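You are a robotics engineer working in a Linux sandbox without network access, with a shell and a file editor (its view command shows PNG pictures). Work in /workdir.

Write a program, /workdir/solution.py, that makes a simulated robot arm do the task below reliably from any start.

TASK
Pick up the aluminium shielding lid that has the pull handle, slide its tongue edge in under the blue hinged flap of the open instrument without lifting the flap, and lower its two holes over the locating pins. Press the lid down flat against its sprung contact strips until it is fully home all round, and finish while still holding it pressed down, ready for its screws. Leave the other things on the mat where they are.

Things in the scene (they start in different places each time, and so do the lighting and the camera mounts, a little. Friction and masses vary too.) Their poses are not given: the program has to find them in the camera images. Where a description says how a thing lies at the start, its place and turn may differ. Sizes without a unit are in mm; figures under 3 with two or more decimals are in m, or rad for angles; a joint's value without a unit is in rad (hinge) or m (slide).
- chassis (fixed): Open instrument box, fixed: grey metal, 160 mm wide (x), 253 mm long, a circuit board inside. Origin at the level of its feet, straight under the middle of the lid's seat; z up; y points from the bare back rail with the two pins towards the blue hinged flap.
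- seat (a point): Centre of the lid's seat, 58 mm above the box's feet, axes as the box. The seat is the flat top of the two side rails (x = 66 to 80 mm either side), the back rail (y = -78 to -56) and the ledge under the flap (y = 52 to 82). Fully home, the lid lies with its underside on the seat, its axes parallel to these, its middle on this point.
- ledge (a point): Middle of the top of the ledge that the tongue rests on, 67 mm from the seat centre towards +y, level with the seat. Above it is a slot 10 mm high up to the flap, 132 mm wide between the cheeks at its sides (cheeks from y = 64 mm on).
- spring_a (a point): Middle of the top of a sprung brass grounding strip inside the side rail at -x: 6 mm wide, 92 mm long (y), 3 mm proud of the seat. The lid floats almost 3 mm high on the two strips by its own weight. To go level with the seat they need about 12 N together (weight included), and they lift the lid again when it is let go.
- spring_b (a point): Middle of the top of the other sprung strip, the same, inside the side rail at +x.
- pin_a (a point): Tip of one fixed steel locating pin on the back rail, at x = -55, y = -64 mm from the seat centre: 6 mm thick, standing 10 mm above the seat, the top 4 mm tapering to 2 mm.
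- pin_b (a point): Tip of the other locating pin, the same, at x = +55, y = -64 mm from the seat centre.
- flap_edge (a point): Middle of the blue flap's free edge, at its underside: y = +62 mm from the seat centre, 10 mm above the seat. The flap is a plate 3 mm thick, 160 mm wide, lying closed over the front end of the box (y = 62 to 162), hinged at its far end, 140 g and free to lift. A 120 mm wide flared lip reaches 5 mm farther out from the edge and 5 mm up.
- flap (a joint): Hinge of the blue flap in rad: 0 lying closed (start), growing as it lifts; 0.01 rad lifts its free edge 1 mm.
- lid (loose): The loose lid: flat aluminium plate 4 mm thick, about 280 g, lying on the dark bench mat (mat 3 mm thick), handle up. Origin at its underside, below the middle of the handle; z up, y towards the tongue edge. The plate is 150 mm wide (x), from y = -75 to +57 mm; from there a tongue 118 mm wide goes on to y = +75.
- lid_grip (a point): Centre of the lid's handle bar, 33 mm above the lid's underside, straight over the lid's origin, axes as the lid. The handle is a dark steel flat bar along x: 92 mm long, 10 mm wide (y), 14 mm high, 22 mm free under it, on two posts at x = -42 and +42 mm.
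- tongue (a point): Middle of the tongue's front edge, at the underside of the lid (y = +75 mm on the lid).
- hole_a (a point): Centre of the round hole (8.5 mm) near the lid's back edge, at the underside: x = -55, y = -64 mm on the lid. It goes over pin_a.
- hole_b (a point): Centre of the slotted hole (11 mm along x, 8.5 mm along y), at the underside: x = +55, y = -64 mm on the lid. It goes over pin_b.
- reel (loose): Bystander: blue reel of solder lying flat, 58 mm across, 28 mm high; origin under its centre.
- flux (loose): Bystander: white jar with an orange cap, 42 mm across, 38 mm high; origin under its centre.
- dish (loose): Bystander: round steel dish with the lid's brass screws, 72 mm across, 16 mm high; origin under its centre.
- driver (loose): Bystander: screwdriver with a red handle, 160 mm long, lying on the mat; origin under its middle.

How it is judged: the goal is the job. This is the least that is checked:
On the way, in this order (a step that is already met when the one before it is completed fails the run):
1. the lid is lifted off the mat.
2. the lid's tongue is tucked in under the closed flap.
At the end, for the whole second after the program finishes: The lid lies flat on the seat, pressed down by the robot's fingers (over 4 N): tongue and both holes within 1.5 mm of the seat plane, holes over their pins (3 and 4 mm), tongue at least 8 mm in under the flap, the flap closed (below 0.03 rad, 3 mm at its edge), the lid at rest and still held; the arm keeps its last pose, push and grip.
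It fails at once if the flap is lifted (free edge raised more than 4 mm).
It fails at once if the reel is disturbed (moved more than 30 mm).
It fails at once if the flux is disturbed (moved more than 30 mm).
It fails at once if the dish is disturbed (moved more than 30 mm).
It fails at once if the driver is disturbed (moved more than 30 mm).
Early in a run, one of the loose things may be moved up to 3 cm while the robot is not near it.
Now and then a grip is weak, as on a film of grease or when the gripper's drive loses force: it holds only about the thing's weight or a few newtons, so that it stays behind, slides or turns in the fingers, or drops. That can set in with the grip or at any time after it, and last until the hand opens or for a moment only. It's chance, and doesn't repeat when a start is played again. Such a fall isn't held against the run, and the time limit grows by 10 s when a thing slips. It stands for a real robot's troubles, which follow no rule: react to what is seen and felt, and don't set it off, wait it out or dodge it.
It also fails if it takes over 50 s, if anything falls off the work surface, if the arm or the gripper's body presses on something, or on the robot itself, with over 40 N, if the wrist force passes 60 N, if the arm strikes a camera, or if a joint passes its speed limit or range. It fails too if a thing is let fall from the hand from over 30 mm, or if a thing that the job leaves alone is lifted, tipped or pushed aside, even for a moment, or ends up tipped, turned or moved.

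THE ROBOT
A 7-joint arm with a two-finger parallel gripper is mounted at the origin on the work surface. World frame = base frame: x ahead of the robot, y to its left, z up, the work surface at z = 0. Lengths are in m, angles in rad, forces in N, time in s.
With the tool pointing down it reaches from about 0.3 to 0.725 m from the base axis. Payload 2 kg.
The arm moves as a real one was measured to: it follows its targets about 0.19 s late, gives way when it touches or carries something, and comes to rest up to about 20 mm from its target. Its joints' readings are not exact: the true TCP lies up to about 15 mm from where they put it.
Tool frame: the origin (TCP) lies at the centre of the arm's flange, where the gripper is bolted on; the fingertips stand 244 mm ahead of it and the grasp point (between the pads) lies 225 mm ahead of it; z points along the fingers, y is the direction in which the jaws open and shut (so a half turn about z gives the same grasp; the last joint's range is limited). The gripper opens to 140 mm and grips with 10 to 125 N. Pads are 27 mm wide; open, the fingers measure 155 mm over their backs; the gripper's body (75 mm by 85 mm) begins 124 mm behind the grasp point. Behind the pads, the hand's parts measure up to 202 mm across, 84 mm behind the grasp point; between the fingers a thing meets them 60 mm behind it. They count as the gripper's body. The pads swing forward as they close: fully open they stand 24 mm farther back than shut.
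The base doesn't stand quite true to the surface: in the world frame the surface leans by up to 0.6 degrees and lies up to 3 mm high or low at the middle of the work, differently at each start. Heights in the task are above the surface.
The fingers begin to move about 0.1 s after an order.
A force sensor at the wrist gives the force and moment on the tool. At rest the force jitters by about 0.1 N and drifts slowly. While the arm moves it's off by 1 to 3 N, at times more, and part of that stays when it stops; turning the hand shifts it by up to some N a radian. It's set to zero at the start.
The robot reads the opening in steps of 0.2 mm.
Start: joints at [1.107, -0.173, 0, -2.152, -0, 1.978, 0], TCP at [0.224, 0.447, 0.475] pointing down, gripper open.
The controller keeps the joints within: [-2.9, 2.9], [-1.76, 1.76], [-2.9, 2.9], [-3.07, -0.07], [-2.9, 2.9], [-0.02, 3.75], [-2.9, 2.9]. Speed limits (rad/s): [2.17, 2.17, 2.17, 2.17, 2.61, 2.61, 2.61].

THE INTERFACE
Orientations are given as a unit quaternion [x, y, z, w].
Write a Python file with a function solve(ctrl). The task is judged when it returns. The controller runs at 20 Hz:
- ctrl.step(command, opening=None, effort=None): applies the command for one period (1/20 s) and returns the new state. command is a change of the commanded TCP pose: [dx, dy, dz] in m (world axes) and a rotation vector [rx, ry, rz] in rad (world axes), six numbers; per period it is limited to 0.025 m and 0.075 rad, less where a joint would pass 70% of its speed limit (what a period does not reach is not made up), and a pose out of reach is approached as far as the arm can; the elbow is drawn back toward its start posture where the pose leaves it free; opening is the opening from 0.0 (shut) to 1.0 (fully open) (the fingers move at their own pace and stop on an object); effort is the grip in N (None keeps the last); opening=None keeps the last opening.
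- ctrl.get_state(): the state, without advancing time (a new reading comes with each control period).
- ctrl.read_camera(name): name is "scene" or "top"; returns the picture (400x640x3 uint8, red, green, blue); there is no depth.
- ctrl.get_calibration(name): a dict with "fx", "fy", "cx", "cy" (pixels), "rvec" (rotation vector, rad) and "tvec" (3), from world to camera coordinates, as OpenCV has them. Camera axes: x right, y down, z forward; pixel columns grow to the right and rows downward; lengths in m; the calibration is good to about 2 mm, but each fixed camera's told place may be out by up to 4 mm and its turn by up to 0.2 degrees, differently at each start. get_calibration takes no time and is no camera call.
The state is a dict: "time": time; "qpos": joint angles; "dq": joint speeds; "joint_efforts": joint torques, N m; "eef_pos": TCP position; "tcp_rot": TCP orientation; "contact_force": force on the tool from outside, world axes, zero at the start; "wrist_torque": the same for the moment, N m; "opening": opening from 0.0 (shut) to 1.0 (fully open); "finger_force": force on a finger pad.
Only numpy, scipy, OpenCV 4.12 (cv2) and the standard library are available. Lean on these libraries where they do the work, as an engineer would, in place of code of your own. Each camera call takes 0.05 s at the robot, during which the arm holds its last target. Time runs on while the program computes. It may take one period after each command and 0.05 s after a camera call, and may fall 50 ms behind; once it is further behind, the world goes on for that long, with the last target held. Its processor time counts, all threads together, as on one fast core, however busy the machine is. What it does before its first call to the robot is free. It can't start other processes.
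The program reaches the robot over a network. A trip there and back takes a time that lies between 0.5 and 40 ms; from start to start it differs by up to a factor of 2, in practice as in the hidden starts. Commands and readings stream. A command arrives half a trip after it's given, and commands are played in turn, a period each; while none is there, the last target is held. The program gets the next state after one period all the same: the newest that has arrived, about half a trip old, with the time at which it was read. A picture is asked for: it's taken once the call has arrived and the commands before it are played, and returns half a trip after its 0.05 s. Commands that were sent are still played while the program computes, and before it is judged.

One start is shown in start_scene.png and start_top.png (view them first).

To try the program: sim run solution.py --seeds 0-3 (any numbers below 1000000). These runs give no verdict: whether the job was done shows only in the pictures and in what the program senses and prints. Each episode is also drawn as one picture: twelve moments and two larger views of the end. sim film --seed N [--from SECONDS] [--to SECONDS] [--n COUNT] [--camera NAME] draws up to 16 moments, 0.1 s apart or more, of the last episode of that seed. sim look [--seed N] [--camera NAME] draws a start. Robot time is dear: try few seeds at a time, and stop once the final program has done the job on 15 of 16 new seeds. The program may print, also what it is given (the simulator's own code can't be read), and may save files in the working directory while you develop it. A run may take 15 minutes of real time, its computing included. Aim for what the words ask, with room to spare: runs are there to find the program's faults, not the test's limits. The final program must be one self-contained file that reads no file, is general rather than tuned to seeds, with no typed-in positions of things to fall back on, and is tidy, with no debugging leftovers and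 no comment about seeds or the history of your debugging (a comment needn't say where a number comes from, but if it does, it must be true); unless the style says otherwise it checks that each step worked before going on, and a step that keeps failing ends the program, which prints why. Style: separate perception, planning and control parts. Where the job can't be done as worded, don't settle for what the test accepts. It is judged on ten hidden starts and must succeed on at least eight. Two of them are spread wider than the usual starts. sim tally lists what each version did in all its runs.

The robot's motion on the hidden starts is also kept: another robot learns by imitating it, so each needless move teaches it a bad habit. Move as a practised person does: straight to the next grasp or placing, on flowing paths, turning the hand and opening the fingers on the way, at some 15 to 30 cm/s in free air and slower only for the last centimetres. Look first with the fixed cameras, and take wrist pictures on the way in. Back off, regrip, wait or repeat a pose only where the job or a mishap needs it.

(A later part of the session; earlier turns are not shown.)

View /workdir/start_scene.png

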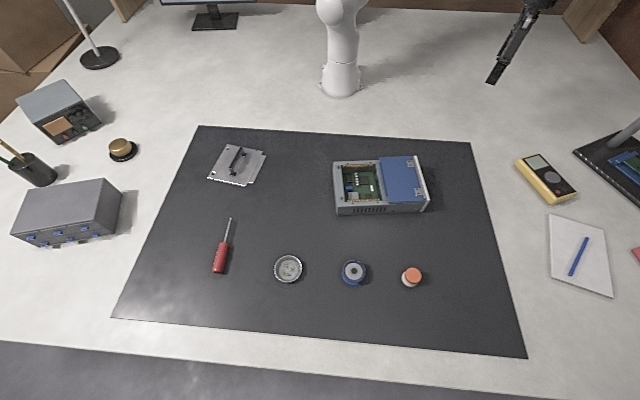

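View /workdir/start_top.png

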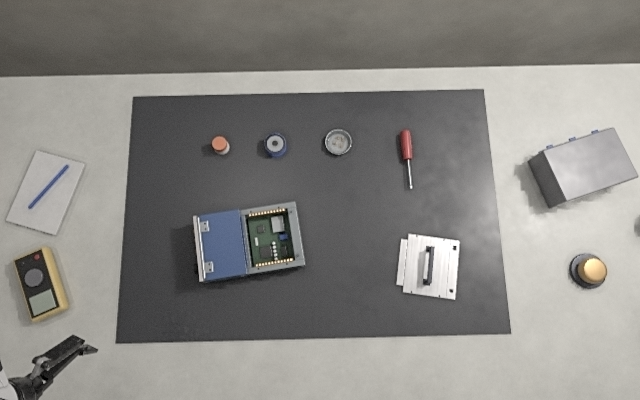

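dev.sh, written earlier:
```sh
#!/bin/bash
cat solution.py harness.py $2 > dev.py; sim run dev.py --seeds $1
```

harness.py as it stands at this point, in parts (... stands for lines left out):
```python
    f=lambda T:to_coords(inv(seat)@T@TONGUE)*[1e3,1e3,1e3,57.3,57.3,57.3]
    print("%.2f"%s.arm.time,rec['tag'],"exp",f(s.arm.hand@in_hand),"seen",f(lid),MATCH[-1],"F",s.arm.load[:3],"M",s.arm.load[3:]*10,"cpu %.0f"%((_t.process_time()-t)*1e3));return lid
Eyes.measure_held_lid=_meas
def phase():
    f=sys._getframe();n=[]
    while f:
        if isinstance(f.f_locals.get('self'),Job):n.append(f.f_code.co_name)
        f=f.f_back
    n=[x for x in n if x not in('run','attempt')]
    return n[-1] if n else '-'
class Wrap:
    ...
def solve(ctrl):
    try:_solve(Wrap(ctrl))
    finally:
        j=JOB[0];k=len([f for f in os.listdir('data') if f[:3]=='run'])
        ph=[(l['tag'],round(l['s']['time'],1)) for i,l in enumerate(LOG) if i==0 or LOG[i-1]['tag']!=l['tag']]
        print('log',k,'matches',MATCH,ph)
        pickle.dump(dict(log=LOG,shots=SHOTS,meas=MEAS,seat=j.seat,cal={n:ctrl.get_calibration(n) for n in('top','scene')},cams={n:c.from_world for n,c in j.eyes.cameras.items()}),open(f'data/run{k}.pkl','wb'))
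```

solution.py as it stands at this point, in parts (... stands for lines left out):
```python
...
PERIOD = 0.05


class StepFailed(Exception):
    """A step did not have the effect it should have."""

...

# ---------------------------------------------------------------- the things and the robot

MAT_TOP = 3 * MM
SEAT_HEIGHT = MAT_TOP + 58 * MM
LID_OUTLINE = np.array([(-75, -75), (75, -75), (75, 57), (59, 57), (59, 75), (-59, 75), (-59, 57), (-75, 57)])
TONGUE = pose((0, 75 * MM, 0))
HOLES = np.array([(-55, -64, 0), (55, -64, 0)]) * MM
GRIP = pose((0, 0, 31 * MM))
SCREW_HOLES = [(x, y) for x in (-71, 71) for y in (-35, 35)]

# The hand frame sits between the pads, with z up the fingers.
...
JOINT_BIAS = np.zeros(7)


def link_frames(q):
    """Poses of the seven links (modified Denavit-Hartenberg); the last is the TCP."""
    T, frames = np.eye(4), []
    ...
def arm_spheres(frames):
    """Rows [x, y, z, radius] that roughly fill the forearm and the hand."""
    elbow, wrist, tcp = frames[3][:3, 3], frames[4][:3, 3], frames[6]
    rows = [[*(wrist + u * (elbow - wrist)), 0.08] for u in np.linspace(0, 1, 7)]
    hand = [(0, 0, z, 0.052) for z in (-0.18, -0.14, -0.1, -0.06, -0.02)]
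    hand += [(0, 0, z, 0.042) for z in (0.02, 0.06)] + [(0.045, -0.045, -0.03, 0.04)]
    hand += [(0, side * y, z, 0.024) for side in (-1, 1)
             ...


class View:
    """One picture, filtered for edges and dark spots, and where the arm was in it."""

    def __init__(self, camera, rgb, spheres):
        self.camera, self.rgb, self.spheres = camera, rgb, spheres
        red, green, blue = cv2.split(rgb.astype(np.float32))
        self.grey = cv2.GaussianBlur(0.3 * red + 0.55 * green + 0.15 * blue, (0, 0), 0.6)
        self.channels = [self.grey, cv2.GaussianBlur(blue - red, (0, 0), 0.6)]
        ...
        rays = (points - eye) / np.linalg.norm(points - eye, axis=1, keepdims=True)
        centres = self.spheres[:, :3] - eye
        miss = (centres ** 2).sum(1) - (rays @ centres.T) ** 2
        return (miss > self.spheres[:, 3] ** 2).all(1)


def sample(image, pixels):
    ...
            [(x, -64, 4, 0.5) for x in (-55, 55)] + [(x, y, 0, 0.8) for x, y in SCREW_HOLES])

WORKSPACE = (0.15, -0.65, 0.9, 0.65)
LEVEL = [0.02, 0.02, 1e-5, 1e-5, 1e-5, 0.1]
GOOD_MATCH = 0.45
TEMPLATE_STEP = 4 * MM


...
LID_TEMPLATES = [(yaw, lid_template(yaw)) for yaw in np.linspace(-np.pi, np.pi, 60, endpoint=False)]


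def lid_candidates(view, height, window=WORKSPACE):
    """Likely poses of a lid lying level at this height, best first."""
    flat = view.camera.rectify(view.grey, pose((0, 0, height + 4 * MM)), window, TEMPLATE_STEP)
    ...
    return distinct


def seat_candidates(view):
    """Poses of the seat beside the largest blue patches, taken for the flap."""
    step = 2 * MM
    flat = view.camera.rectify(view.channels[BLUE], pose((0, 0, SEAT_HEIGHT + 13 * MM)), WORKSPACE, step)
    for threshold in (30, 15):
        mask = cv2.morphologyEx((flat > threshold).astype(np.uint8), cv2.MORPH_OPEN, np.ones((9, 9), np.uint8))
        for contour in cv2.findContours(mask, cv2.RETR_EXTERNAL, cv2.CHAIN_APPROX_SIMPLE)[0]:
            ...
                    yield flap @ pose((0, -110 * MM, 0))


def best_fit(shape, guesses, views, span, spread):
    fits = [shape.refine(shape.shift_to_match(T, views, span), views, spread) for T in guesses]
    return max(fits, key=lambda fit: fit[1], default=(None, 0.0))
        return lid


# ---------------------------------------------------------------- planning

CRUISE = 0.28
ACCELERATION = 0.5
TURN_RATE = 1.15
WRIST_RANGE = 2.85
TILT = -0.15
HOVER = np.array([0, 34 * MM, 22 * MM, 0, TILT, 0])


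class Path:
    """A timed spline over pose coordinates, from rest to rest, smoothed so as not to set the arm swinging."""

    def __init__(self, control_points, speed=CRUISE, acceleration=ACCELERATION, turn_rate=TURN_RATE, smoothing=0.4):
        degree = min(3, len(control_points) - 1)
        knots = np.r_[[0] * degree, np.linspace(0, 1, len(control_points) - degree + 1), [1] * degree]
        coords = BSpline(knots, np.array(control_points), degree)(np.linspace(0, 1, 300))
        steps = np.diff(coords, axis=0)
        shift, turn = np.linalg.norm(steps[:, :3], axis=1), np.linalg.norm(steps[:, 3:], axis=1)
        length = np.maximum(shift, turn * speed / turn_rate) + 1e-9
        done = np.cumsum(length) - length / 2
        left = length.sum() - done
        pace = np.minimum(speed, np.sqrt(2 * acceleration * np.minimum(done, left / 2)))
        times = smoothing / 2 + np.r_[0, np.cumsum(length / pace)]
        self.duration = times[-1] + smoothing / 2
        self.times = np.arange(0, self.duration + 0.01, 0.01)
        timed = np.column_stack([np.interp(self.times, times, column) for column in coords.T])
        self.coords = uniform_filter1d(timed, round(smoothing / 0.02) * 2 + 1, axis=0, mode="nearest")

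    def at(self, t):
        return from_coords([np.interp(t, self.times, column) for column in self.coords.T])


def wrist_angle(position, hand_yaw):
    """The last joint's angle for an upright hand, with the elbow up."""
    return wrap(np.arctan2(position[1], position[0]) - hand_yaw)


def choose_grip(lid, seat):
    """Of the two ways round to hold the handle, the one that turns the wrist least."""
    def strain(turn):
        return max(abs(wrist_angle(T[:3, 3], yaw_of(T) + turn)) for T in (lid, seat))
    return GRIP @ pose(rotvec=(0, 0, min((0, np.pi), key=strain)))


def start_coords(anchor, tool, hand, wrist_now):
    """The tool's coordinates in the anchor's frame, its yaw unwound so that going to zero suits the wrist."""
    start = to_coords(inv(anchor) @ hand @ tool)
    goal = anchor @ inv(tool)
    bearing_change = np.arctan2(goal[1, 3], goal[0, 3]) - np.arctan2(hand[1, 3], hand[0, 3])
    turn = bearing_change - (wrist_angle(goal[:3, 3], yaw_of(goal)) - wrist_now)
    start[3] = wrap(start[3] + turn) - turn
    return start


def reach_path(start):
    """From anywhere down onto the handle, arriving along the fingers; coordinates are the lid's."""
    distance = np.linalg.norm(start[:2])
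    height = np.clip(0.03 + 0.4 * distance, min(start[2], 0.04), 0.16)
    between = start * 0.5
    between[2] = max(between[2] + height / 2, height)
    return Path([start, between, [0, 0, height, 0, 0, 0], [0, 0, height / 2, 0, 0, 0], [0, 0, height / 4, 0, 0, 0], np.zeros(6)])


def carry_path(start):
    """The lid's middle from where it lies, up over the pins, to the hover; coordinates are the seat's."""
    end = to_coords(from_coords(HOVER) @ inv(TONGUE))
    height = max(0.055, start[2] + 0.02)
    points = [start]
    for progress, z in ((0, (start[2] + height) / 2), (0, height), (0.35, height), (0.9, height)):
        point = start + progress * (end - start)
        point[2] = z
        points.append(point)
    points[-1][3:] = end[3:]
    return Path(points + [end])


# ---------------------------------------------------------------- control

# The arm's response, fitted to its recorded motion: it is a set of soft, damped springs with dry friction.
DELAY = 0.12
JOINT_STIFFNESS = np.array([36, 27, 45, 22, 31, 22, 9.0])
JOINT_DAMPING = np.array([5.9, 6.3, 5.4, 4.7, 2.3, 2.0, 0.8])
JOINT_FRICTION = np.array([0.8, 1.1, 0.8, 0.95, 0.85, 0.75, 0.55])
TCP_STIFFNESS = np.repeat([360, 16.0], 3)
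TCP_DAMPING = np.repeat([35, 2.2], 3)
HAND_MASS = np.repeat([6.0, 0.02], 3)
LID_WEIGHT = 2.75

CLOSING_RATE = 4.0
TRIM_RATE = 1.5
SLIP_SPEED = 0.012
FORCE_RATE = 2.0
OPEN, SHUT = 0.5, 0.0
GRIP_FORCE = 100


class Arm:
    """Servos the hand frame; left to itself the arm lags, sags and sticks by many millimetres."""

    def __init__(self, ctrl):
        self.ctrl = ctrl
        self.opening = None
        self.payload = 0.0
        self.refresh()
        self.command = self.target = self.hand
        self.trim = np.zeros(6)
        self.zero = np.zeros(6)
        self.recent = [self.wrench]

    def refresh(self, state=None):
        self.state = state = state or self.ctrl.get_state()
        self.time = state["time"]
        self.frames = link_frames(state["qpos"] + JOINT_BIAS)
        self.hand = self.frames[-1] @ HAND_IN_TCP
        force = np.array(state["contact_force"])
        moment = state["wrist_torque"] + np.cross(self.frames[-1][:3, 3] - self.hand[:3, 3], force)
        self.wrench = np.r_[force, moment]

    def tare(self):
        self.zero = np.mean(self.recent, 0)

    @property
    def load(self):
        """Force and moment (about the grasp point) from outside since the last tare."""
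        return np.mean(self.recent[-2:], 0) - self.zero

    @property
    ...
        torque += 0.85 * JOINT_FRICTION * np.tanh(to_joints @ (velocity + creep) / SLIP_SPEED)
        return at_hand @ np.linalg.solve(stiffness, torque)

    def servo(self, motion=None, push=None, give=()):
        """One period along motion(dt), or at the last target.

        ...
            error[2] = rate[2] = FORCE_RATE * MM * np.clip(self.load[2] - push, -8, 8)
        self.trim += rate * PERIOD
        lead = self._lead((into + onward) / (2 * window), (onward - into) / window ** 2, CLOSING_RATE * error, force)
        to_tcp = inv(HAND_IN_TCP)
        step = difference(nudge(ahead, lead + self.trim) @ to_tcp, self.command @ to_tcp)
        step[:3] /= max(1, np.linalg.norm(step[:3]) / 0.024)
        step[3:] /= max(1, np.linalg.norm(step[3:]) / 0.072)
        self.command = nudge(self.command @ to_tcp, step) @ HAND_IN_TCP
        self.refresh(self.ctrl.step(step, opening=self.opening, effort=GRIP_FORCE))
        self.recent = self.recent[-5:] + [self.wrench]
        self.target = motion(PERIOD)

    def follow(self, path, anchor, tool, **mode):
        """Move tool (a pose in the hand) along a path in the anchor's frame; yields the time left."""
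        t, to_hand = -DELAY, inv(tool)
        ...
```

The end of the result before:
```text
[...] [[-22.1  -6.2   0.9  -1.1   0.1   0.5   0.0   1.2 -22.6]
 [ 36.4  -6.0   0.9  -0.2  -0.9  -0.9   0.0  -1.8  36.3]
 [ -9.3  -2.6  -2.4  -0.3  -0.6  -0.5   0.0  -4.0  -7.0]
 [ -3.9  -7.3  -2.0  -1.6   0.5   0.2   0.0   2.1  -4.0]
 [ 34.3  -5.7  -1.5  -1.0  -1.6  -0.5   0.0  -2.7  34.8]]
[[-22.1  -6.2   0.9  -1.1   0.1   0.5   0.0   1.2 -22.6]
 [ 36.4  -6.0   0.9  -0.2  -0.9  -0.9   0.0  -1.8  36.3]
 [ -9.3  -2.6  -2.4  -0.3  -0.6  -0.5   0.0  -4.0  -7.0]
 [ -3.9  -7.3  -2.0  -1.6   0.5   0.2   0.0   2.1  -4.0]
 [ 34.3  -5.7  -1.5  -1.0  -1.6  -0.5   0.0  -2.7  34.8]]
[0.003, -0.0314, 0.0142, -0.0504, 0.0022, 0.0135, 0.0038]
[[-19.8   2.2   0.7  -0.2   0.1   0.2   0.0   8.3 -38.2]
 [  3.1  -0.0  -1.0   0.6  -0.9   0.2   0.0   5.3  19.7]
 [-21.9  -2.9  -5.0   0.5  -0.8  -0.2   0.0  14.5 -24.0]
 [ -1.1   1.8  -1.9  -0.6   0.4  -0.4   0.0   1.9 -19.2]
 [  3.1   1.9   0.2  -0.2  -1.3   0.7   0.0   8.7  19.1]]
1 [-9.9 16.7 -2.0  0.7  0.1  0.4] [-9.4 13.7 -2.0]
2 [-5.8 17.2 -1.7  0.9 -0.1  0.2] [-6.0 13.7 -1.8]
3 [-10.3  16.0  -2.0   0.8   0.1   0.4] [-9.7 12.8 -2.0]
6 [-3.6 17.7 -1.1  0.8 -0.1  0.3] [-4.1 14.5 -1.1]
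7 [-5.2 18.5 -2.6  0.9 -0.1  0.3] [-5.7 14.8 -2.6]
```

```bash
cd /workdir; sim film --seed 0 --from 0 --to 4.5 --n 16 --camera top; python3 - <<'E'
from solution import *
import pickle
cal,log,shots,B,L=pickle.load(open('data/e1_0.pkl','rb'))
for tag,ims,s in shots[:4]:
    v=View(Camera('scene',cal['scene']),ims['scene'],arm_spheres(link_frames(s['qpos'])))
    T,m=best_fit(LID,lid_candidates(v,MAT_TOP),[v],(.006,.006,0),LEVEL);print(tag,to_coords(T).round(3),m)
E
```

```text
picture: /workdir/pics/part_2_0.png
start [ 0.51  -0.239  0.003 -0.666  0.    -0.   ] 0.775997931086814
above [ 0.53  -0.247  0.003 -0.668  0.    -0.   ] 0.7175151856201957
touch [ 0.531 -0.247  0.003 -0.66   0.    -0.   ] 0.7349437614523268
closed [ 0.535 -0.252  0.003 -0.601  0.    -0.   ] 0.7631453536117687
```

View /workdir/pics/part_2_0.png

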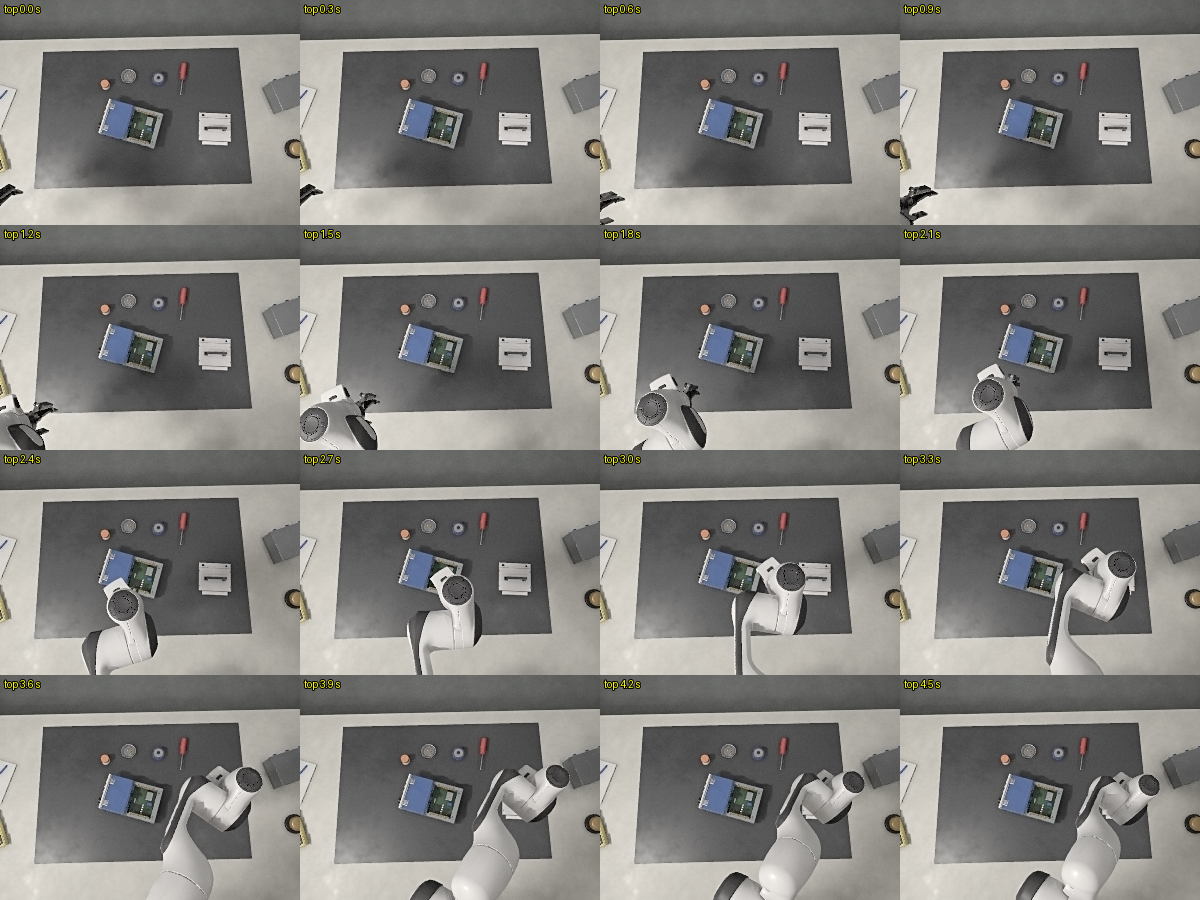

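```bash
cd /workdir; sim film --seed 0 --from 2.7 --to 7.2 --n 16 --camera scene; python3 -c "
import cv2,numpy as np
im=cv2.imread('pics/part_3_0.png');print(im.shape)
t=[cv2.resize(im[r*225+40:r*225+130,c*300+60:c*300+160],None,fx=4,fy=4,interpolation=cv2.INTER_CUBIC) for r in range(4) for c in range(4)]
cv2.imwrite('pics/z.png',np.vstack([np.hstack(t[i:i+4]) for i in range(0,16,4)]))"
```

View /workdir/pics/z.png

```text
picture: /workdir/pics/part_3_0.png
(900, 1200, 3)
```

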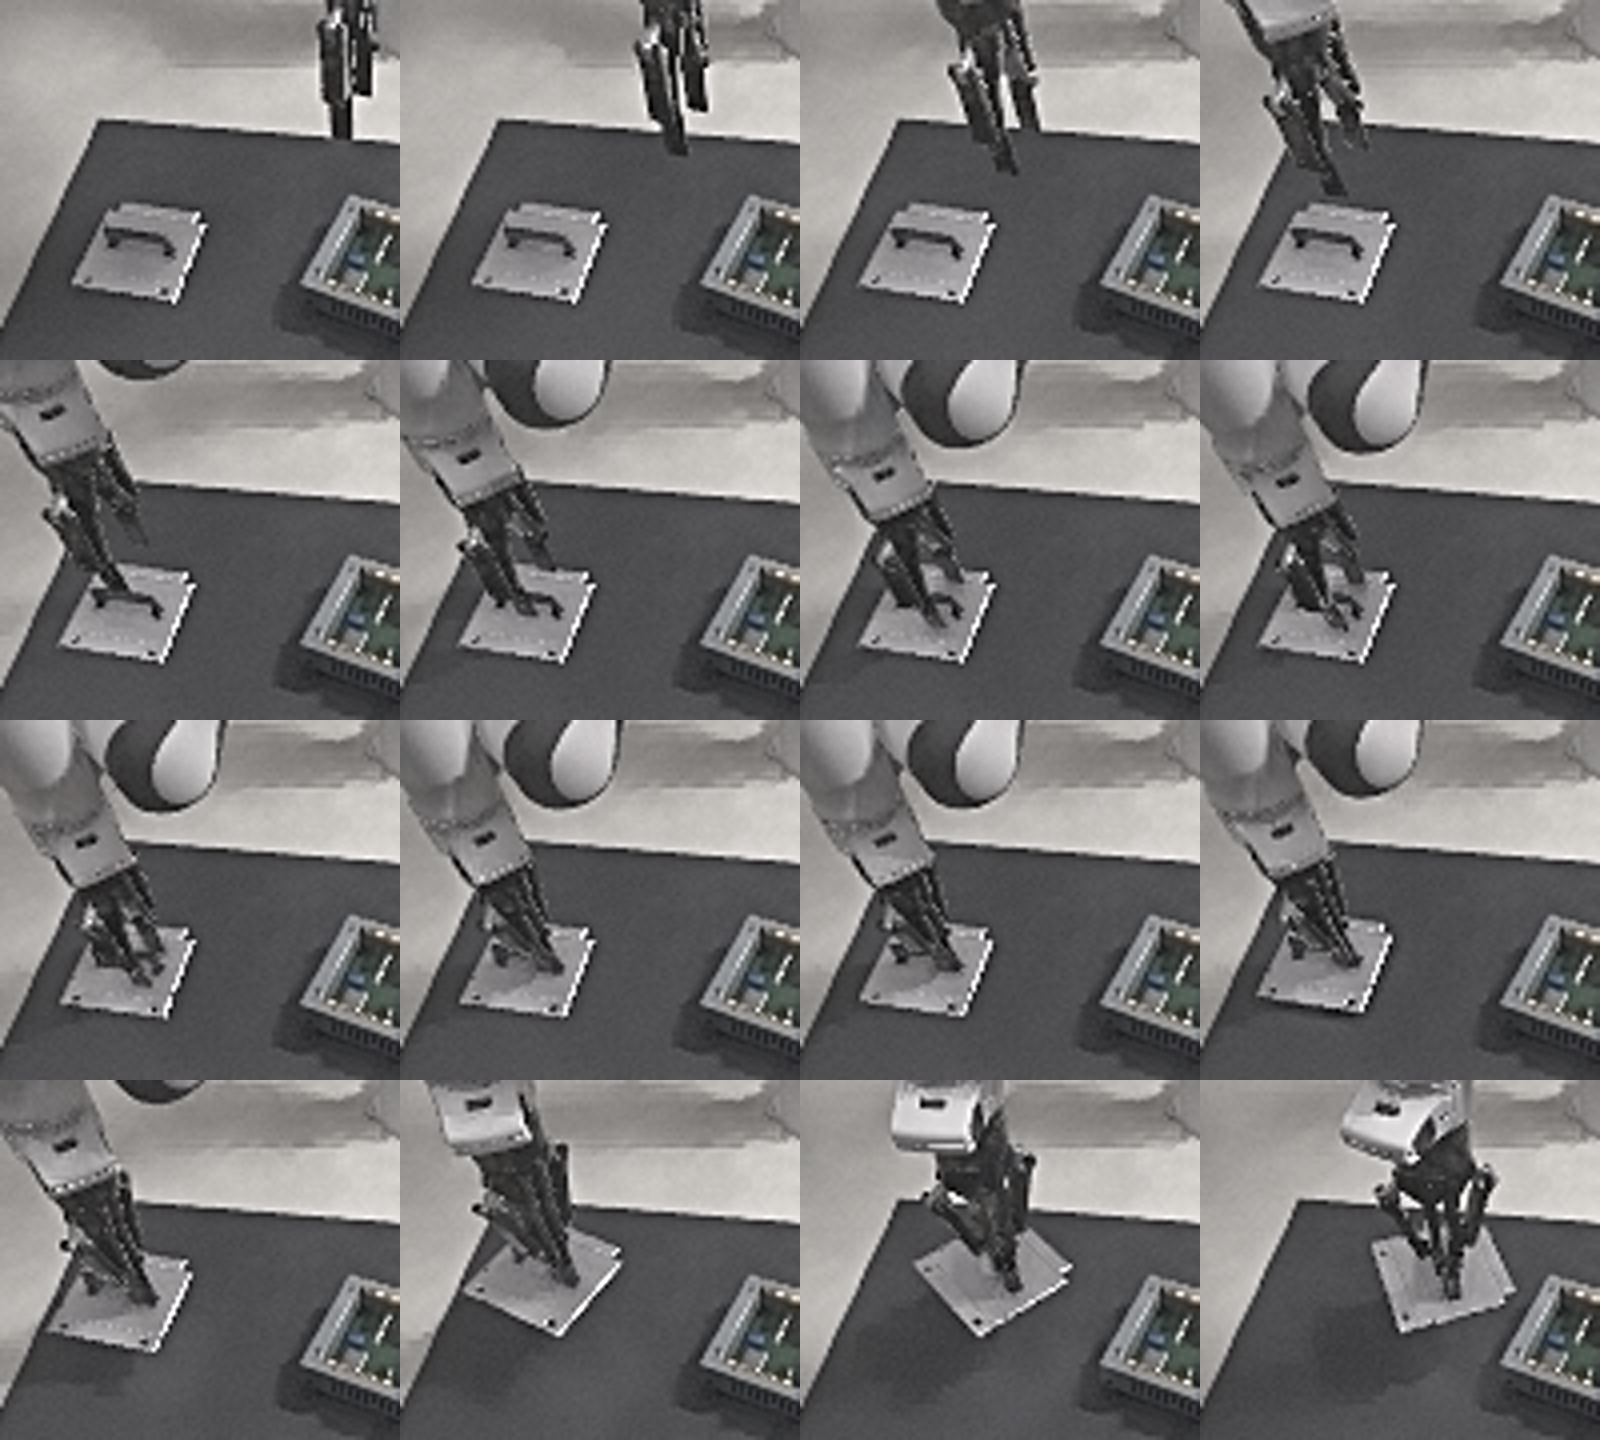

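```bash
cd /workdir; python3 -c "
from solution import *
print(link_frames([0,.1,0,-2.1,0,2.2,0])[5][:3,2].round(2))"
python3 - <<'E'
s=open('solution.py').read()
def rep(a,b):
    global s
    assert s.count(a)==1,a
    s=s.replace(a,b)
def span(a,b,new):
    global s
    i=s.index(a);j=s.index(b,i) if b else len(s);s=s[:i]+new+s[j:]
span('class StepFailed','# ------','''class GiveUp(Exception):
    """The job cannot go on."""


class Mishap(Exception):
    """A step went wrong in a way that calls for letting go and taking the lid afresh."""


''')
rep("GRIP = pose((0, 0, 31 * MM))\n","GRIP = pose((0, 0, 23 * MM))  # the grasp point with the fingertips on the plate\nLID_WEIGHT = 2.75\n")
rep("HAND_MASS = np.repeat([6.0, 0.02], 3)\nLID_WEIGHT = 2.75\n","HAND_MASS = np.repeat([6.0, 0.02], 3)\n")
rep('''    rows = [[*(wrist + u * (elbow - wrist)), 0.08] for u in np.linspace(0, 1, 7)]
''','''    sideways = -frames[5][:3, 2]
    rows = [[*(wrist + shift * sideways), 0.052] for shift in (-0.01, 0.03, 0.07)]
    rows += [[*(wrist + u * (elbow - wrist) + max(0.08 - 0.16 * u, 0) * sideways), 0.055] for u in np.linspace(0.15, 1, 8)]
''')
rep('''    """One picture, filtered for edges and dark spots, and where the arm was in it."""

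    def __init__(self, camera, rgb, spheres):
        self.camera, self.rgb, self.spheres = camera, rgb, spheres
''','''    """One picture, filtered for edges and dark spots, and what the arm and the flap hide in it."""

    def __init__(self, camera, rgb, spheres, seat=None):
        self.camera, self.spheres, self.seat = camera, spheres, seat
''')
rep('''        return (miss > self.spheres[:, 3] ** 2).all(1)
''','''        seen = (miss > self.spheres[:, 3] ** 2).all(1)
        return seen if self.seat is None else seen & ~under_flap(self.seat, points)
''')
rep('''def link_frames(q):''','''def under_flap(seat, points):
    """Which world points lie beneath the flap or its lip, give or take a little."""
    x, y, z = apply(inv(seat), points).T / MM
    return (abs(x) < 82) & (y > 54) & (y < 165) & (z < 11)


def link_frames(q):''')
rep('''LEVEL = [0.02, 0.02, 1e-5, 1e-5, 1e-5, 0.1]
GOOD_MATCH = 0.45
''','''# How far a fit may stray from its guess: for a thing lying level, for the held lid, for a fallen lid.
LEVEL = [0.02, 0.02, 1e-5, 1e-5, 1e-5, 0.1]
HELD = [0.005, 0.005, 0.005, 0.02, 0.02, 0.02]
FALLEN = [0.01, 0.01, 0.006, 0.1, 0.1, 0.1]
FAIR_MATCH, GOOD_MATCH = 0.42, 0.62
''')
span('def lid_candidates','def seat_candidates','''def lid_candidates(view, plane, window):
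    """(score, pose) of the likeliest ways for the lid to lie on a plane, within a window of it."""
    flat = view.camera.rectify(view.grey, plane @ pose((0, 0, 4 * MM)), window, TEMPLATE_STEP)
    flat = band_pass(np.log(flat + 20))
    found = []
    for yaw, template in LID_TEMPLATES:
        _, score, _, corner = cv2.minMaxLoc(cv2.matchTemplate(flat, template, cv2.TM_CCOEFF_NORMED))
        found.append((score, *(window[:2] + (np.array(corner) + len(template) // 2) * TEMPLATE_STEP), yaw))
    distinct = []
    for candidate in sorted(found, reverse=True):
        if len(distinct) < 3 and all(abs(wrap(candidate[3] - other[3])) > 0.3 for other in distinct):
            distinct.append(candidate)
    return [(score, plane @ pose((x, y, 0), (0, 0, yaw))) for score, x, y, yaw in distinct]


def likeliest_lids(view, planes, near, count):
    """The best few poses for a lid lying near a point on any of the planes."""
    found = []
    for plane in planes:
        x, y, _ = apply(inv(plane), near)
        found += lid_candidates(view, plane, (x - 0.23, y - 0.23, x + 0.23, y + 0.23))
    return [T for _, T in sorted(found, key=lambda candidate: -candidate[0])[:count]]


def leaning_planes(seat):
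    """Planes for a lid that leans on the box's back or sides, or dips into its opening."""
    planes = [pose((0, -78 * MM, 0), (tilt, 0, 0)) for tilt in np.radians([20, 29, 37, 45, 52, 59])]
    planes += [pose((side * 80 * MM, 0, 0), (0, side * tilt, 0)) for side in (-1, 1) for tilt in np.radians([25, 42])]
    planes += [pose(rotvec=tilt) for tilt in ((-0.3, 0, 0), (0, 0.3, 0), (0, -0.3, 0))]
    return [seat @ plane for plane in planes]


''')
rep("for threshold in (30, 15):","for threshold in (30, 16, 8):")
span('def best_fit','# ---------------------------------------------------------------- planning','''def best_fit(shape, guesses, views, span, spread, **options):
    """(pose, match) of the guess that fits the pictures best."""
    fits = [shape.refine(shape.shift_to_match(T, views, span), views, spread, **options) for T in guesses]
    return max(fits, key=lambda fit: fit[1], default=(None, 0.0))


class Eyes:
    """Both cameras, brought to agree on the box so that the lid is measured against it."""

    def __init__(self, ctrl, arm):
        self.ctrl, self.arm = ctrl, arm
        self.cameras = {name: Camera(name, ctrl.get_calibration(name)) for name in ("top", "scene")}
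        self.seat = None

    def look(self, names=("top", "scene")):
        pictures = [self.ctrl.read_camera(name) for name in names]
        self.arm.refresh()
        spheres = arm_spheres(self.arm.frames)
        return [View(self.cameras[name], rgb, spheres, self.seat) for name, rgb in zip(names, pictures)]

    def find_seat(self, views):
        for view in views:
            rough, match = best_fit(BOX, seat_candidates(view), [view], (0.01, 0.01, 0), LEVEL)
            if match > GOOD_MATCH - 0.1:
                break
        else:
            raise GiveUp("the instrument box is not to be seen")
        fits = [best_fit(BOX, [rough], [view], (0.022, 0.014, 0), LEVEL) for view in views]
        if min(match for _, match in fits) < FAIR_MATCH / 2:
            raise GiveUp("the two cameras do not agree on the instrument box")
        by_top, by_scene = (T for T, _ in fits)
        self.seat = nudge(by_top, 0.35 * difference(by_scene, by_top))
        for view, seen in zip(views, (by_top, by_scene)):
            view.camera.from_world = view.camera.from_world @ seen @ inv(self.seat)
        return self.seat

    def find_lid(self, views):
        """The lid lying anywhere on the mat."""
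        for view in views:
            guesses = [T for _, T in lid_candidates(view, MAT, WORKSPACE)]
            lid, match = best_fit(LID, guesses, [view], (0.006, 0.006, 0), LEVEL)
            if match > GOOD_MATCH - 0.1:
                return lid
        raise GiveUp("the lid is not to be seen")

    def recheck_lid(self, lid):
        """Where the lid on the mat is now, by the one camera that sees past the coming hand."""
        views = self.look(["scene"])
        guesses = [lid @ pose(rotvec=(0, 0, turn)) for turn in (0, -0.15, 0.15)]
        seen, match = best_fit(LID, guesses[:1], views, (0.036, 0.036, 0), LEVEL)
        if match < GOOD_MATCH - 0.1:
            seen, match = best_fit(LID, guesses, views, (0.036, 0.036, 0), LEVEL)
        return seen if match > FAIR_MATCH else lid

    def find_fallen_lid(self, released, thorough):
        """The lid near the pose at which it left the hand, or None. A thorough search takes in steep leans."""
        views = self.look()
        near = released[:3, 3]
        planes = [MAT, self.seat @ pose((0, 0, 6 * MM))]
        if thorough:
            planes += leaning_planes(self.seat)
            guesses = [T for view in views for T in likeliest_lids(view, planes, near, 5)]
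            lid, match = best_fit(LID, guesses, views, (0.02, 0.02, 0.024), [0.02] * 3 + [0.3] * 3,
                                  reaches=(4, 4, 3, 2.5, 1.5, 1.5))
            return lid if match > FAIR_MATCH else None
        guesses = [released] + likeliest_lids(views[1], planes, near, 4)
        lid, match = best_fit(LID, guesses, views, (0.01, 0.01, 0), FALLEN, reaches=(3, 2.5, 1.5, 1.5))
        return lid if match > GOOD_MATCH and lid[2, 2] > 0.99 else None

    def measure_held_lid(self, in_hand, span):
        """The lid's pose in the world, looked for near where the hand should have it."""
        views = self.look()
        lid, match = best_fit(LID, [self.arm.hand @ in_hand], views, span, HELD)
        if match < FAIR_MATCH:
            raise Mishap("the lid is not where the hand should have it")
        return lid


''')
rep("MAT_TOP = 3 * MM\nSEAT_HEIGHT = MAT_TOP + 58 * MM","MAT = pose((0, 0, 3 * MM))\nSEAT_HEIGHT = (3 + 58) * MM")
span('# ---------------------------------------------------------------- planning','# The arm\'s response','''# ---------------------------------------------------------------- planning

CRUISE = 0.28
TILT = -0.15  # tongue down, so that the back of the lid clears the pins
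HOME = 75 * MM
HOVER = np.array([0, 36 * MM, 21 * MM, 0, TILT, 0])
# Where to aim the holes at each try at the pins, in case the cameras are a little out.
AIMS = np.array([(0, 0), (0, 0), (2.5, 0), (-2.5, 0), (0, 2.5), (0, -2.5)]) * MM


class Path:
    """A timed spline over pose coordinates, from rest to rest, smoothed so as not to set the arm swinging.

    The last `feel` metres are taken slowly, for a contact that may come early.
    """

    def __init__(self, control_points, speed=CRUISE, acceleration=0.5, turn_rate=1.15, smoothing=0.4, feel=0.0):
        degree = min(3, len(control_points) - 1)
        knots = np.r_[[0] * degree, np.linspace(0, 1, len(control_points) - degree + 1), [1] * degree]
        coords = BSpline(knots, np.array(control_points), degree)(np.linspace(0, 1, 400))
        steps = np.diff(coords, axis=0)
        shift, turn = np.linalg.norm(steps[:, :3], axis=1), np.linalg.norm(steps[:, 3:], axis=1)
        length = np.maximum(shift, turn * speed / turn_rate) + 1e-9
        done = np.cumsum(length) - length / 2
        braking = acceleration * np.maximum(length.sum() - done - feel, 0) + (0.028 ** 2 if feel else 0)
        pace = np.minimum(speed, np.sqrt(np.minimum(2 * acceleration * done, braking)))
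        times = smoothing / 2 + np.r_[0, np.cumsum(length / pace)]
        self.duration = times[-1] + smoothing / 2
        self.times = np.arange(0, self.duration + 0.01, 0.01)
        timed = np.column_stack([np.interp(self.times, times, column) for column in coords.T])
        self.coords = uniform_filter1d(timed, round(smoothing / 0.02) * 2 + 1, axis=0, mode="nearest")

    def at(self, t):
        return from_coords([np.interp(t, self.times, column) for column in self.coords.T])


def wrist_angle(position, hand_yaw):
    """The last joint's angle for an upright hand, with the elbow up."""
    return wrap(np.arctan2(position[1], position[0]) - hand_yaw)


def choose_grip(lid, seat):
    """Of the two ways round to hold the handle, the one that turns the wrist least."""
    def strain(turn):
        return max(abs(wrist_angle(T[:3, 3], yaw_of(T) + turn)) for T in (lid, seat))
    return pose(rotvec=(0, 0, min((0, np.pi), key=strain)))


def start_coords(anchor, tool, hand, wrist_now):
    """The tool's coordinates in the anchor's frame, its yaw unwound so that going to zero suits the wrist."""
    start = to_coords(inv(anchor) @ hand @ tool)
    goal = anchor @ inv(tool)
    bearing_change = np.arctan2(goal[1, 3], goal[0, 3]) - np.arctan2(hand[1, 3], hand[0, 3])
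    turn = bearing_change - (wrist_angle(goal[:3, 3], yaw_of(goal)) - wrist_now)
    start[3] = wrap(start[3] + turn) - turn
    return start


def raised(coords, z):
    return np.r_[coords[:2], z, coords[3:]]


def astride_handle(coords):
    """Whether open fingers at these grip coordinates can go straight down either side of the handle."""
    return np.all(abs(coords[[0, 1, 3, 4, 5]]) < [0.015, 0.01, 0.2, 0.2, 0.2])


def reach_path(start, depth):
    """From anywhere down to the handle, arriving along the fingers; coordinates are the grip's."""
    axis = np.zeros(6)
    if astride_handle(start):
        points = [start, raised(axis, 0.6 * start[2]), raised(axis, 0.3 * start[2])]
    else:
        height = np.clip(max(0.06 + 0.5 * np.linalg.norm(start[:2]), 0.8 * start[2]), 0.07, 0.18)
        points = [start, raised(start / 2, max(height, (start[2] + height) / 2))]
        if start[2] < 0.06:
            points[1:1] = [raised(start, 0.07)] * 2
        points += [raised(axis, share * height) for share in (1, 0.55, 0.25)]
    return Path(points + [raised(axis, min(start[2], 0) - depth)], feel=2 * depth)


def carry_path(start):
    """The lid's middle from where it lies, up over the pins, to the hover; coordinates are the seat's."""
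    end = to_coords(from_coords(HOVER) @ inv(TONGUE))
    height = max(0.055, start[2] + 0.03) + 0.06 * np.linalg.norm(start[4:])
    points = [start, raised(start, (start[2] + height) / 2)]
    points += [raised(start + progress * (end - start), height) for progress in (0, 0.35, 0.9)]
    points[-1][3:] = end[3:]
    return Path(points + [end])


def tongue_at(x, y, z, pitch=TILT):
    return np.array([x, y, z, 0, pitch, 0])


def tuck_path(start):
    """The tongue down onto the ledge, short of the lip, and on in under the flap."""
    points = [tongue_at(0, y * MM, z * MM) for y, z in ((44, 11), (52, 4), (59, 1), (67, 1))]
    return Path([start, *points, tongue_at(0, HOME + MM, MM)], speed=0.05, acceleration=0.2, smoothing=0.3)


def raise_back_path(start):
    """The lid's back up off the pins, then the tongue square in its slot, by way of its mouth if far out."""
    tilted = np.r_[start[:4], TILT, 0]
    points = [start, tilted, tilted]
    if abs(start[0]) > 7 * MM or abs(start[3]) > 0.07:
        points += [tongue_at(0, 57 * MM, start[2])] * 2
    return Path(points + [tongue_at(0, HOME, start[2])], speed=0.04, acceleration=0.2, turn_rate=0.2, smoothing=0.3)


def lower_path(start, aim):
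    """The lid swung down about its tongue, with its holes lined up before they reach the pins."""
    points = [tongue_at(aim[0], HOME + aim[1], start[2], share * TILT) for share in (0.9, 0.75, 0.5, 0)]
    return Path([start, *points], speed=0.03, acceleration=0.15, turn_rate=0.13, smoothing=0.3)


def straight_path(start, shift, **options):
    return Path([start, start + np.r_[shift, 0, 0, 0]], **options)


# ---------------------------------------------------------------- control

''')
span('CLOSING_RATE = ','class Arm','''CLOSING_RATE = 4.0
TRIM_RATE = 1.5
SLIP_SPEED = 0.012
FORCE_RATE = 2.0 * MM
PUSH_RAMP = 35.0
BLEND_TIME = 0.5
GRIP_FORCE = 100


''')
rep('''        self.payload = 0.0
        self.refresh()
''','''        self.payload = 0.0
        self.free_axes = []  # axes along which errors are left alone, so that contact can guide the hand
        self.push = None  # when set, the height yields to this downward force
        self.pushing = self.standing_trim = 0.0
        self.velocity = np.zeros(6)
        self.anchor, self.anchor_lag, self.anchor_time = None, np.zeros(6), 0.0
        self.refresh()
''')
rep('''        self.zero = np.mean(self.recent, 0)
''','''        self.zero = np.mean(self.recent[-3:], 0)
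''')
rep("self.recent[-5:]","self.recent[-2:]")
span('    def servo(self','        to_tcp = inv','''    def lean(self, force):
        """From now on keep this downward force instead of a height."""
        if self.push is None:
            self.standing_trim, self.pushing = self.trim[2], 0.0
        self.push = force

    def stand(self):
        """Go back to keeping a pose, starting from the present one."""
        if self.push is not None:
            self.trim[2] = self.standing_trim
        self.target, self.push, self.free_axes = self.hand, None, []

    def servo(self, motion=None):
        """One period along motion(dt), or at the last target."""
        motion = motion or (lambda dt, held=self.target: held)
        self.target, ahead, window = motion(0), motion(DELAY), 0.1
        into, onward = difference(ahead, motion(DELAY - window)), difference(motion(DELAY + window), ahead)
        self.velocity = (into + onward) / (2 * window)
        error = self.error
        error[self.free_axes] = 0
        rate = TRIM_RATE * error
        force = np.array([0, 0, self.payload, 0, 0, 0])
        if self.push is not None:
            felt_by_now = self.pushing - np.clip(self.push - self.pushing, 0, PUSH_RAMP * DELAY)
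            error[2] = rate[2] = FORCE_RATE * np.clip(self.load[2] - felt_by_now, -8, 8)
            self.pushing += np.clip(self.push - self.pushing, -PUSH_RAMP * PERIOD, PUSH_RAMP * PERIOD)
            force[2] -= self.pushing
        self.trim += rate * PERIOD
        lead = self._lead(self.velocity, (onward - into) / window ** 2, CLOSING_RATE * error, force)
''')
span('    def follow(self',None,'''    def follow(self, path, anchor, tool):
        """Move tool (a pose in the hand) along a path in the anchor's frame, yielding after each period."""
        self.anchor, self.anchor_lag = anchor, np.zeros(6)
        t, to_hand = -DELAY, inv(tool)
        while t < path.duration - PERIOD:
            before = self.time
            self.servo(lambda dt: self._anchor_at(before + dt) @ path.at(t + dt) @ to_hand)
            yield
            t += np.clip(self.time - before, PERIOD / 2, 2.5 * PERIOD)

    def move_anchor(self, anchor):
        """Bend the path being followed smoothly over to a new anchor."""
        self.anchor_lag = difference(self._anchor_at(self.time + DELAY), anchor)
        self.anchor, self.anchor_time = anchor, self.time + DELAY

    def _anchor_at(self, time):
        u = np.clip((time - self.anchor_time) / BLEND_TIME, 0, 1)
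        return nudge(self.anchor, self.anchor_lag * (1 + np.cos(np.pi * u)) / 2)

    def halt(self):
        """Brake smoothly from whatever motion is under way."""
        start, velocity, braking = self.target, self.velocity, 0.15
        for t in np.arange(0, 3 * braking, PERIOD):
            self.servo(lambda dt: nudge(start, velocity * braking * (1 - np.exp(-(t + dt) / braking))))

    def hold(self, timeout, until=lambda: False):
        """Stay at the target until a condition is met; tells whether it was."""
        end = self.time + timeout
        while not until():
            if self.time >= end:
                return False
            self.servo()
        return True

    def settle(self, tolerance, timeout):
        weights = [1, 1, self.push is None, 0.07, 0.07, 0.07]
        self.hold(timeout, lambda: np.linalg.norm(self.error * weights) < tolerance)


# ---------------------------------------------------------------- the job

WIDE, NARROW, SHUT = 0.55, 0.36, 0.0
TOUCH, SLIDE, SWING, PRESS = 3.0, 3.5, 8.0, 28.0  # downward forces
BUMP = 12.0
GRASPS = 5


class Job:
    def __init__(self, ctrl):
        self.arm = Arm(ctrl)
        self.eyes = Eyes(ctrl, self.arm)
        self.seat = self.in_hand = None
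        self.ledge_height = 0.0  # the height at which the cameras put the tongue when it rests on the ledge

    # What the joints, the fingers and the last look say about the held lid.

    def lid(self):
        """The lid's pose in the seat's frame."""
        return inv(self.seat) @ self.arm.hand @ self.in_hand

    def tongue(self):
        return to_coords(self.lid() @ TONGUE)

    def tongue_target(self):
        return to_coords(inv(self.seat) @ self.arm.target @ self.in_hand @ TONGUE)

    def on_pins(self):
        """Whether both holes are down over their pins."""
        holes = apply(self.lid(), HOLES) - HOLES
        return np.all(holes[:, 2] - self.ledge_height < 6 * MM) and np.all(abs(holes[:, :2]) < 5 * MM)

    def pressure_moment(self):
        """The moment of the contacts about the middle of the lid."""
        load, hand = self.arm.load, self.arm.hand
        return load[3:] + np.cross(hand[:3, 3] - (hand @ self.in_hand)[:3, 3], load[:3])

    def weak_grip(self):
        return self.arm.state["finger_force"] < GRIP_FORCE / 2

    def empty_handed(self):
        return self.arm.gap < 3 * MM

    def check_held(self):
        if self.empty_handed():
            raise Mishap("the lid slipped out of the fingers")

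    def measure(self, span=(0.006, 0.006, 0.004)):
        lid = self.eyes.measure_held_lid(self.in_hand, span)
        self.in_hand = inv(self.arm.hand) @ lid

    # The steps.

    def pick(self, lid, may_move):
        """Come down astride the handle until the fingertips touch the plate, and close."""
        arm = self.arm
        turn = choose_grip(lid, self.seat)
        self.in_hand = inv(GRIP @ turn)
        start = start_coords(lid @ GRIP, turn, arm.target, arm.state["qpos"][6])
        # A steeply leaning lid would slide away if touched.
        leaning = lid[2, 2] < 0.97
        looks = [0.22, 0.12] if may_move else []
        arm.opening = NARROW if astride_handle(start) else WIDE
        tared = False
        for _ in arm.follow(reach_path(start, 0 if leaning else 10 * MM), lid @ GRIP @ pose((0, 0, 7 * MM * leaning)), turn):
            offset = apply(inv(lid @ GRIP), arm.hand[:3, 3])
            if looks and np.linalg.norm(offset) < looks[0]:
                looks.pop(0)
                seen = self.eyes.recheck_lid(lid)
                if np.linalg.norm(difference(seen, lid) * [1, 1, 1, 0, 0, 0.1]) > 5 * MM:
                    lid = seen
                    arm.move_anchor(lid @ GRIP)
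            if not tared and np.linalg.norm(offset) < 0.06:
                arm.tare()
                tared = True
            if offset[2] < 0.03:
                arm.opening = NARROW
            if tared and offset[2] > 15 * MM and arm.load[2] > BUMP:
                raise Mishap("a finger came down on the handle")
            if tared and offset[2] < 15 * MM and arm.load[2] > TOUCH:
                break
        if not leaning:
            arm.target = pose((0, 0, -arm.error[2])) @ arm.target
            arm.lean(TOUCH)
        arm.settle(4 * MM, 0.6)
        arm.free_axes = [0, 1, 3, 4, 5]
        arm.opening = SHUT
        arm.hold(0.9, lambda: arm.gap < 12 * MM and not self.weak_grip())
        arm.hold(0.1)
        arm.stand()
        if self.empty_handed() or arm.gap > 14 * MM or self.weak_grip():
            raise Mishap("the fingers got no firm hold of the handle")
        arm.payload = LID_WEIGHT
        arm.zero[2] -= LID_WEIGHT
        # The jaws have centred the handle and squared it; along the handle the lid is where it was seen.
        seen = inv(arm.hand) @ lid
        self.in_hand[0, 3] = seen[0, 3]
        if leaning:
            self.in_hand[2, 3] = seen[2, 3]

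    def carry(self):
        """Lift the lid and bring it, tongue down, in front of the flap."""
        arm = self.arm
        start = start_coords(self.seat, self.in_hand, arm.target, arm.state["qpos"][6])
        for _ in arm.follow(carry_path(start), self.seat, self.in_hand):
            self.check_held()
            x, y, z = self.lid()[:3, 3]
            over_box_edge = abs(x) < 0.19 and -0.19 < y < -0.045 and z > start[2] + 0.01
            if self.weak_grip() and not over_box_edge:
                raise Mishap("the grip went weak")
            if np.linalg.norm(arm.load[:3]) > 1.5 * BUMP:
                raise Mishap("the lid caught on something")
        expected = self.in_hand
        self.measure((0.02, 0.016, 0.02))
        if self.in_hand[2, 3] < expected[2, 3] - 16 * MM:
            raise Mishap("the lid has slid down to the fingertips")

    def tuck(self):
        """Land the tongue on the ledge and slide it in under the flap."""
        arm = self.arm
        arm.tare()
        for _ in arm.follow(tuck_path(self.tongue_target()), self.seat, self.in_hand @ TONGUE):
            if self.tongue()[1] > 55 * MM or arm.load[2] > TOUCH:
                arm.lean(SLIDE)
            self.check_sliding()
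        self.check_tucked()

    def raise_back(self):
        """With the tongue already in, tilt the lid up for a new try at the pins."""
        if self.weak_grip():
            raise Mishap("the grip went weak")
        self.arm.free_axes = []
        self.arm.lean(SLIDE)
        for _ in self.arm.follow(raise_back_path(self.tongue_target()), self.seat, self.in_hand @ TONGUE):
            self.check_sliding()
        self.check_tucked()

    def check_sliding(self):
        self.check_held()
        if np.linalg.norm(self.arm.load[:2]) > BUMP:
            raise Mishap("the lid caught on the way in")

    def check_tucked(self):
        self.arm.hold(0.5, lambda: self.arm.load[2] > SLIDE / 2)
        self.measure()
        x, y, z, _, pitch, _ = self.tongue()
        if abs(x) > 8 * MM or abs(y - HOME) > 9 * MM or z > 8 * MM or pitch > TILT * 0.6:
            raise Mishap("the tongue is not properly in under the flap")
        self.ledge_height = z

    def lower(self, aim):
        """Swing the back down over the pins; stop if it lands on them and levers the tongue up."""
        arm = self.arm
        arm.lean(SWING)
        for _ in arm.follow(lower_path(self.tongue_target(), aim), self.seat, self.in_hand @ TONGUE):
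            self.check_held()
            tongue = self.tongue()
            if tongue[4] > -0.055:
                arm.free_axes = [0, 1, 5]
            if tongue[2] - self.ledge_height > 5 * MM:
                arm.target = pose((0, 0, arm.error[2])) @ arm.hand
                break
            if tongue[4] > -0.01:
                break
        return arm.hold(0.4, self.on_pins)

    def press(self):
        """Press the lid home, giving way to any moment so that it bears all round; tells whether it is home."""
        arm = self.arm
        arm.free_axes = list(range(6))
        arm.lean(PRESS)
        end, steady = arm.time + 3.0, 0
        while steady < 3 and arm.time < end:
            moment = self.pressure_moment() * [1, 1, 0]
            arm.target = nudge(arm.target, np.r_[0, 0, 0, 0.03 * PERIOD * moment])
            arm.servo()
            self.check_held()
            centred = np.linalg.norm(moment) < 0.03 * arm.load[2]
            steady = steady + 1 if abs(arm.load[2] - PRESS) < 4 and centred else 0
        self.measure()
        if self.weak_grip():
            raise Mishap("the grip went weak")
        return steady >= 3 and self.on_pins() and np.all(abs(self.tongue()[4:]) < 0.035)

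    def fit(self):
        """Take the held lid home from wherever it was picked up."""
        corners = np.c_[LID_OUTLINE * MM, np.zeros(len(LID_OUTLINE))]
        if not under_flap(np.eye(4), apply(self.lid(), corners)).any():
            self.carry()
            self.tuck()
        else:
            self.measure()
            if self.on_pins() and self.press():
                return
            self.raise_back()
        for aim in AIMS:
            if self.lower(aim) and self.press():
                return
            print("The lid is not home; lifting its back for another try.")
            self.raise_back()
        raise GiveUp("the holes will not go down over the pins")

    # After a mishap.

    def set_down(self):
        """Lower a lid that is still in the fingers until it rests on something."""
        arm = self.arm
        x, y, z = self.lid()[:3, 3]
        drop = z if abs(x) < 0.08 and y > -0.08 else z + 58 * MM
        path = straight_path(to_coords(arm.target), (0, 0, -max(drop, 0) - 12 * MM), speed=0.15, feel=0.04)
        for _ in arm.follow(path, np.eye(4), np.eye(4)):
            if self.empty_handed():
                arm.halt()
                return
            if arm.load[2] > LID_WEIGHT + TOUCH:
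                break
        arm.stand()

    def recover(self):
        """Let go of the lid safely and find it again."""
        arm = self.arm
        resting = arm.push is not None and arm.load[2] > SLIDE / 2
        if arm.push is None and np.linalg.norm(arm.load[:3]) < BUMP:
            arm.halt()
        else:
            arm.stand()
        if arm.payload and not resting and not self.empty_handed():
            self.set_down()
        arm.payload = 0.0
        arm.opening = NARROW
        arm.hold(0.45)
        released = arm.hand @ self.in_hand
        lid = self.eyes.find_fallen_lid(released, thorough=False)
        if lid is None:
            start = to_coords(arm.target)
            aside = np.r_[apply(pose(rotvec=(0, 0, -0.42)), start[:3])[:2], 0.22, start[3] - 0.42, 0, 0]
            for _ in arm.follow(Path([start, raised(start, 0.2), aside]), np.eye(4), np.eye(4)):
                pass
            lid = self.eyes.find_fallen_lid(released, thorough=True)
        if lid is None:
            raise GiveUp("the lid cannot be found lying handle up")
        return lid

    def run(self):
        views = self.eyes.look()
        self.seat = self.eyes.find_seat(views)
        lid = self.eyes.find_lid(views)
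        for attempt in range(GRASPS):
            if attempt:
                lid = self.recover()
            try:
                self.pick(lid, may_move=attempt == 0)
                self.fit()
                return
            except Mishap as mishap:
                print(f"Mishap at {self.arm.time:.1f} s: {mishap}.")
        raise GiveUp(f"{GRASPS} grasps in a row ended in a mishap")


def solve(ctrl):
    job = Job(ctrl)
    try:
        job.run()
        print(f"The lid is home, held down with {job.arm.load[2]:.0f} N.")
    except GiveUp as reason:
        print(f"Stopped: {reason}.")
''')
open('solution.py','w').write(s)
h=open('harness.py').read()
h=h.replace("('run','attempt')","('run','fit')").replace("k=len([f for f in os.listdir('data') if f[:3]=='run'])","k='%03d%03d'%(abs(j.seat[0,3])*1e3,abs(j.seat[1,3])*1e3) if j.seat is not None else 'x'")
h=h.replace("log=LOG,","log=LOG,touch=1,lids=LIDS,")
h=h.replace("def phase():",'''LIDS=[]
def _w(name):
    f=getattr(Eyes,name)
    def g(s,*a,**k):
        t=_t.process_time();n=len(SHOTS);r=f(s,*a,**k);LIDS.append((s.arm.time,name,r,n))
        print("%.2f"%s.arm.time,name,None if r is None else to_coords(r)*[1e3,1e3,1e3,57.3,57.3,57.3],MATCH[-1],"cpu %.0f"%((_t.process_time()-t)*1e3));return r
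    setattr(Eyes,name,g)
for _n in('find_seat','find_lid','recheck_lid','find_fallen_lid'):_w(_n)
def phase():''').replace("'matches',MATCH,","'q7max %.2f'%max(abs(l['s']['qpos'][6]) for l in LOG),")
open('harness.py','w').write(h)
E
sed -i 's/JOINT_BIAS)),/JOINT_BIAS)),/; s/arm_spheres(link_frames(s\[.qpos.\]+JOINT_BIAS)))/arm_spheres(link_frames(s["qpos"]+JOINT_BIAS)),d["seat"])/' ov.py; ./dev.sh 0-0
```

```text
[ 0. -1.  0.]
seed 0: ran (14.32 s, 0.18 s of it while the program computed)
  peaks (forces smoothed over 0.04 s; joint_speed as a share of its limit): {'wrist_N': 29.45, 'joint_speed': 0.66}
  printed:
    0.12 find_seat [533.0 -20.2  61.0 -16.8   0.0  -0.0] 0.69 cpu 68
    0.12 find_lid [ 519.6 -359.0    3.0   85.7   -0.0   -0.0] 0.89 cpu 80
    3.42 recheck_lid [ 525.8 -377.7    3.0   86.1    0.0    0.0] 0.81 cpu 30
    3.99 recheck_lid [ 525.8 -377.9    3.0   86.3    0.0    0.0] 0.78 cpu 30
    8.42 carry exp [ 1.2 35.6 21.2 -0.6 -8.7 -0.0] seen [-19.8  40.1   9.3  -0.0  -8.2   1.2] 0.71 F [ 3.1 -2.0  1.0] M [ 8.2  5.4 -1.1] cpu 34
    10.34 tuck exp [ 1.2 75.2 -1.1  0.0 -8.6 -0.2] seen [ 1.0 74.7 -1.7  0.0 -9.1  0.0] 0.81 F [-0.3 -0.7  3.1] M [ 1.1 -1.5 -0.1] cpu 35
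    12.97 press exp [-0.8 76.8 -2.3  0.1 -0.4  0.2] seen [-1.2 73.9 -2.5  0.9 -0.2  0.5] 0.78 F [-1.3  0.5 30.0] M [-1.7  1.3 -0.3] cpu 37
    The lid is home, held down with 30 N.
    log 533020 q7max 2.33 [('pick', 0.3), ('carry', 5.2), ('tuck', 8.5), ('lower', 10.4), ('press', 11.9)]
seed 0 drawn, picture: /workdir/pics/film_23_0.png
1 run
```

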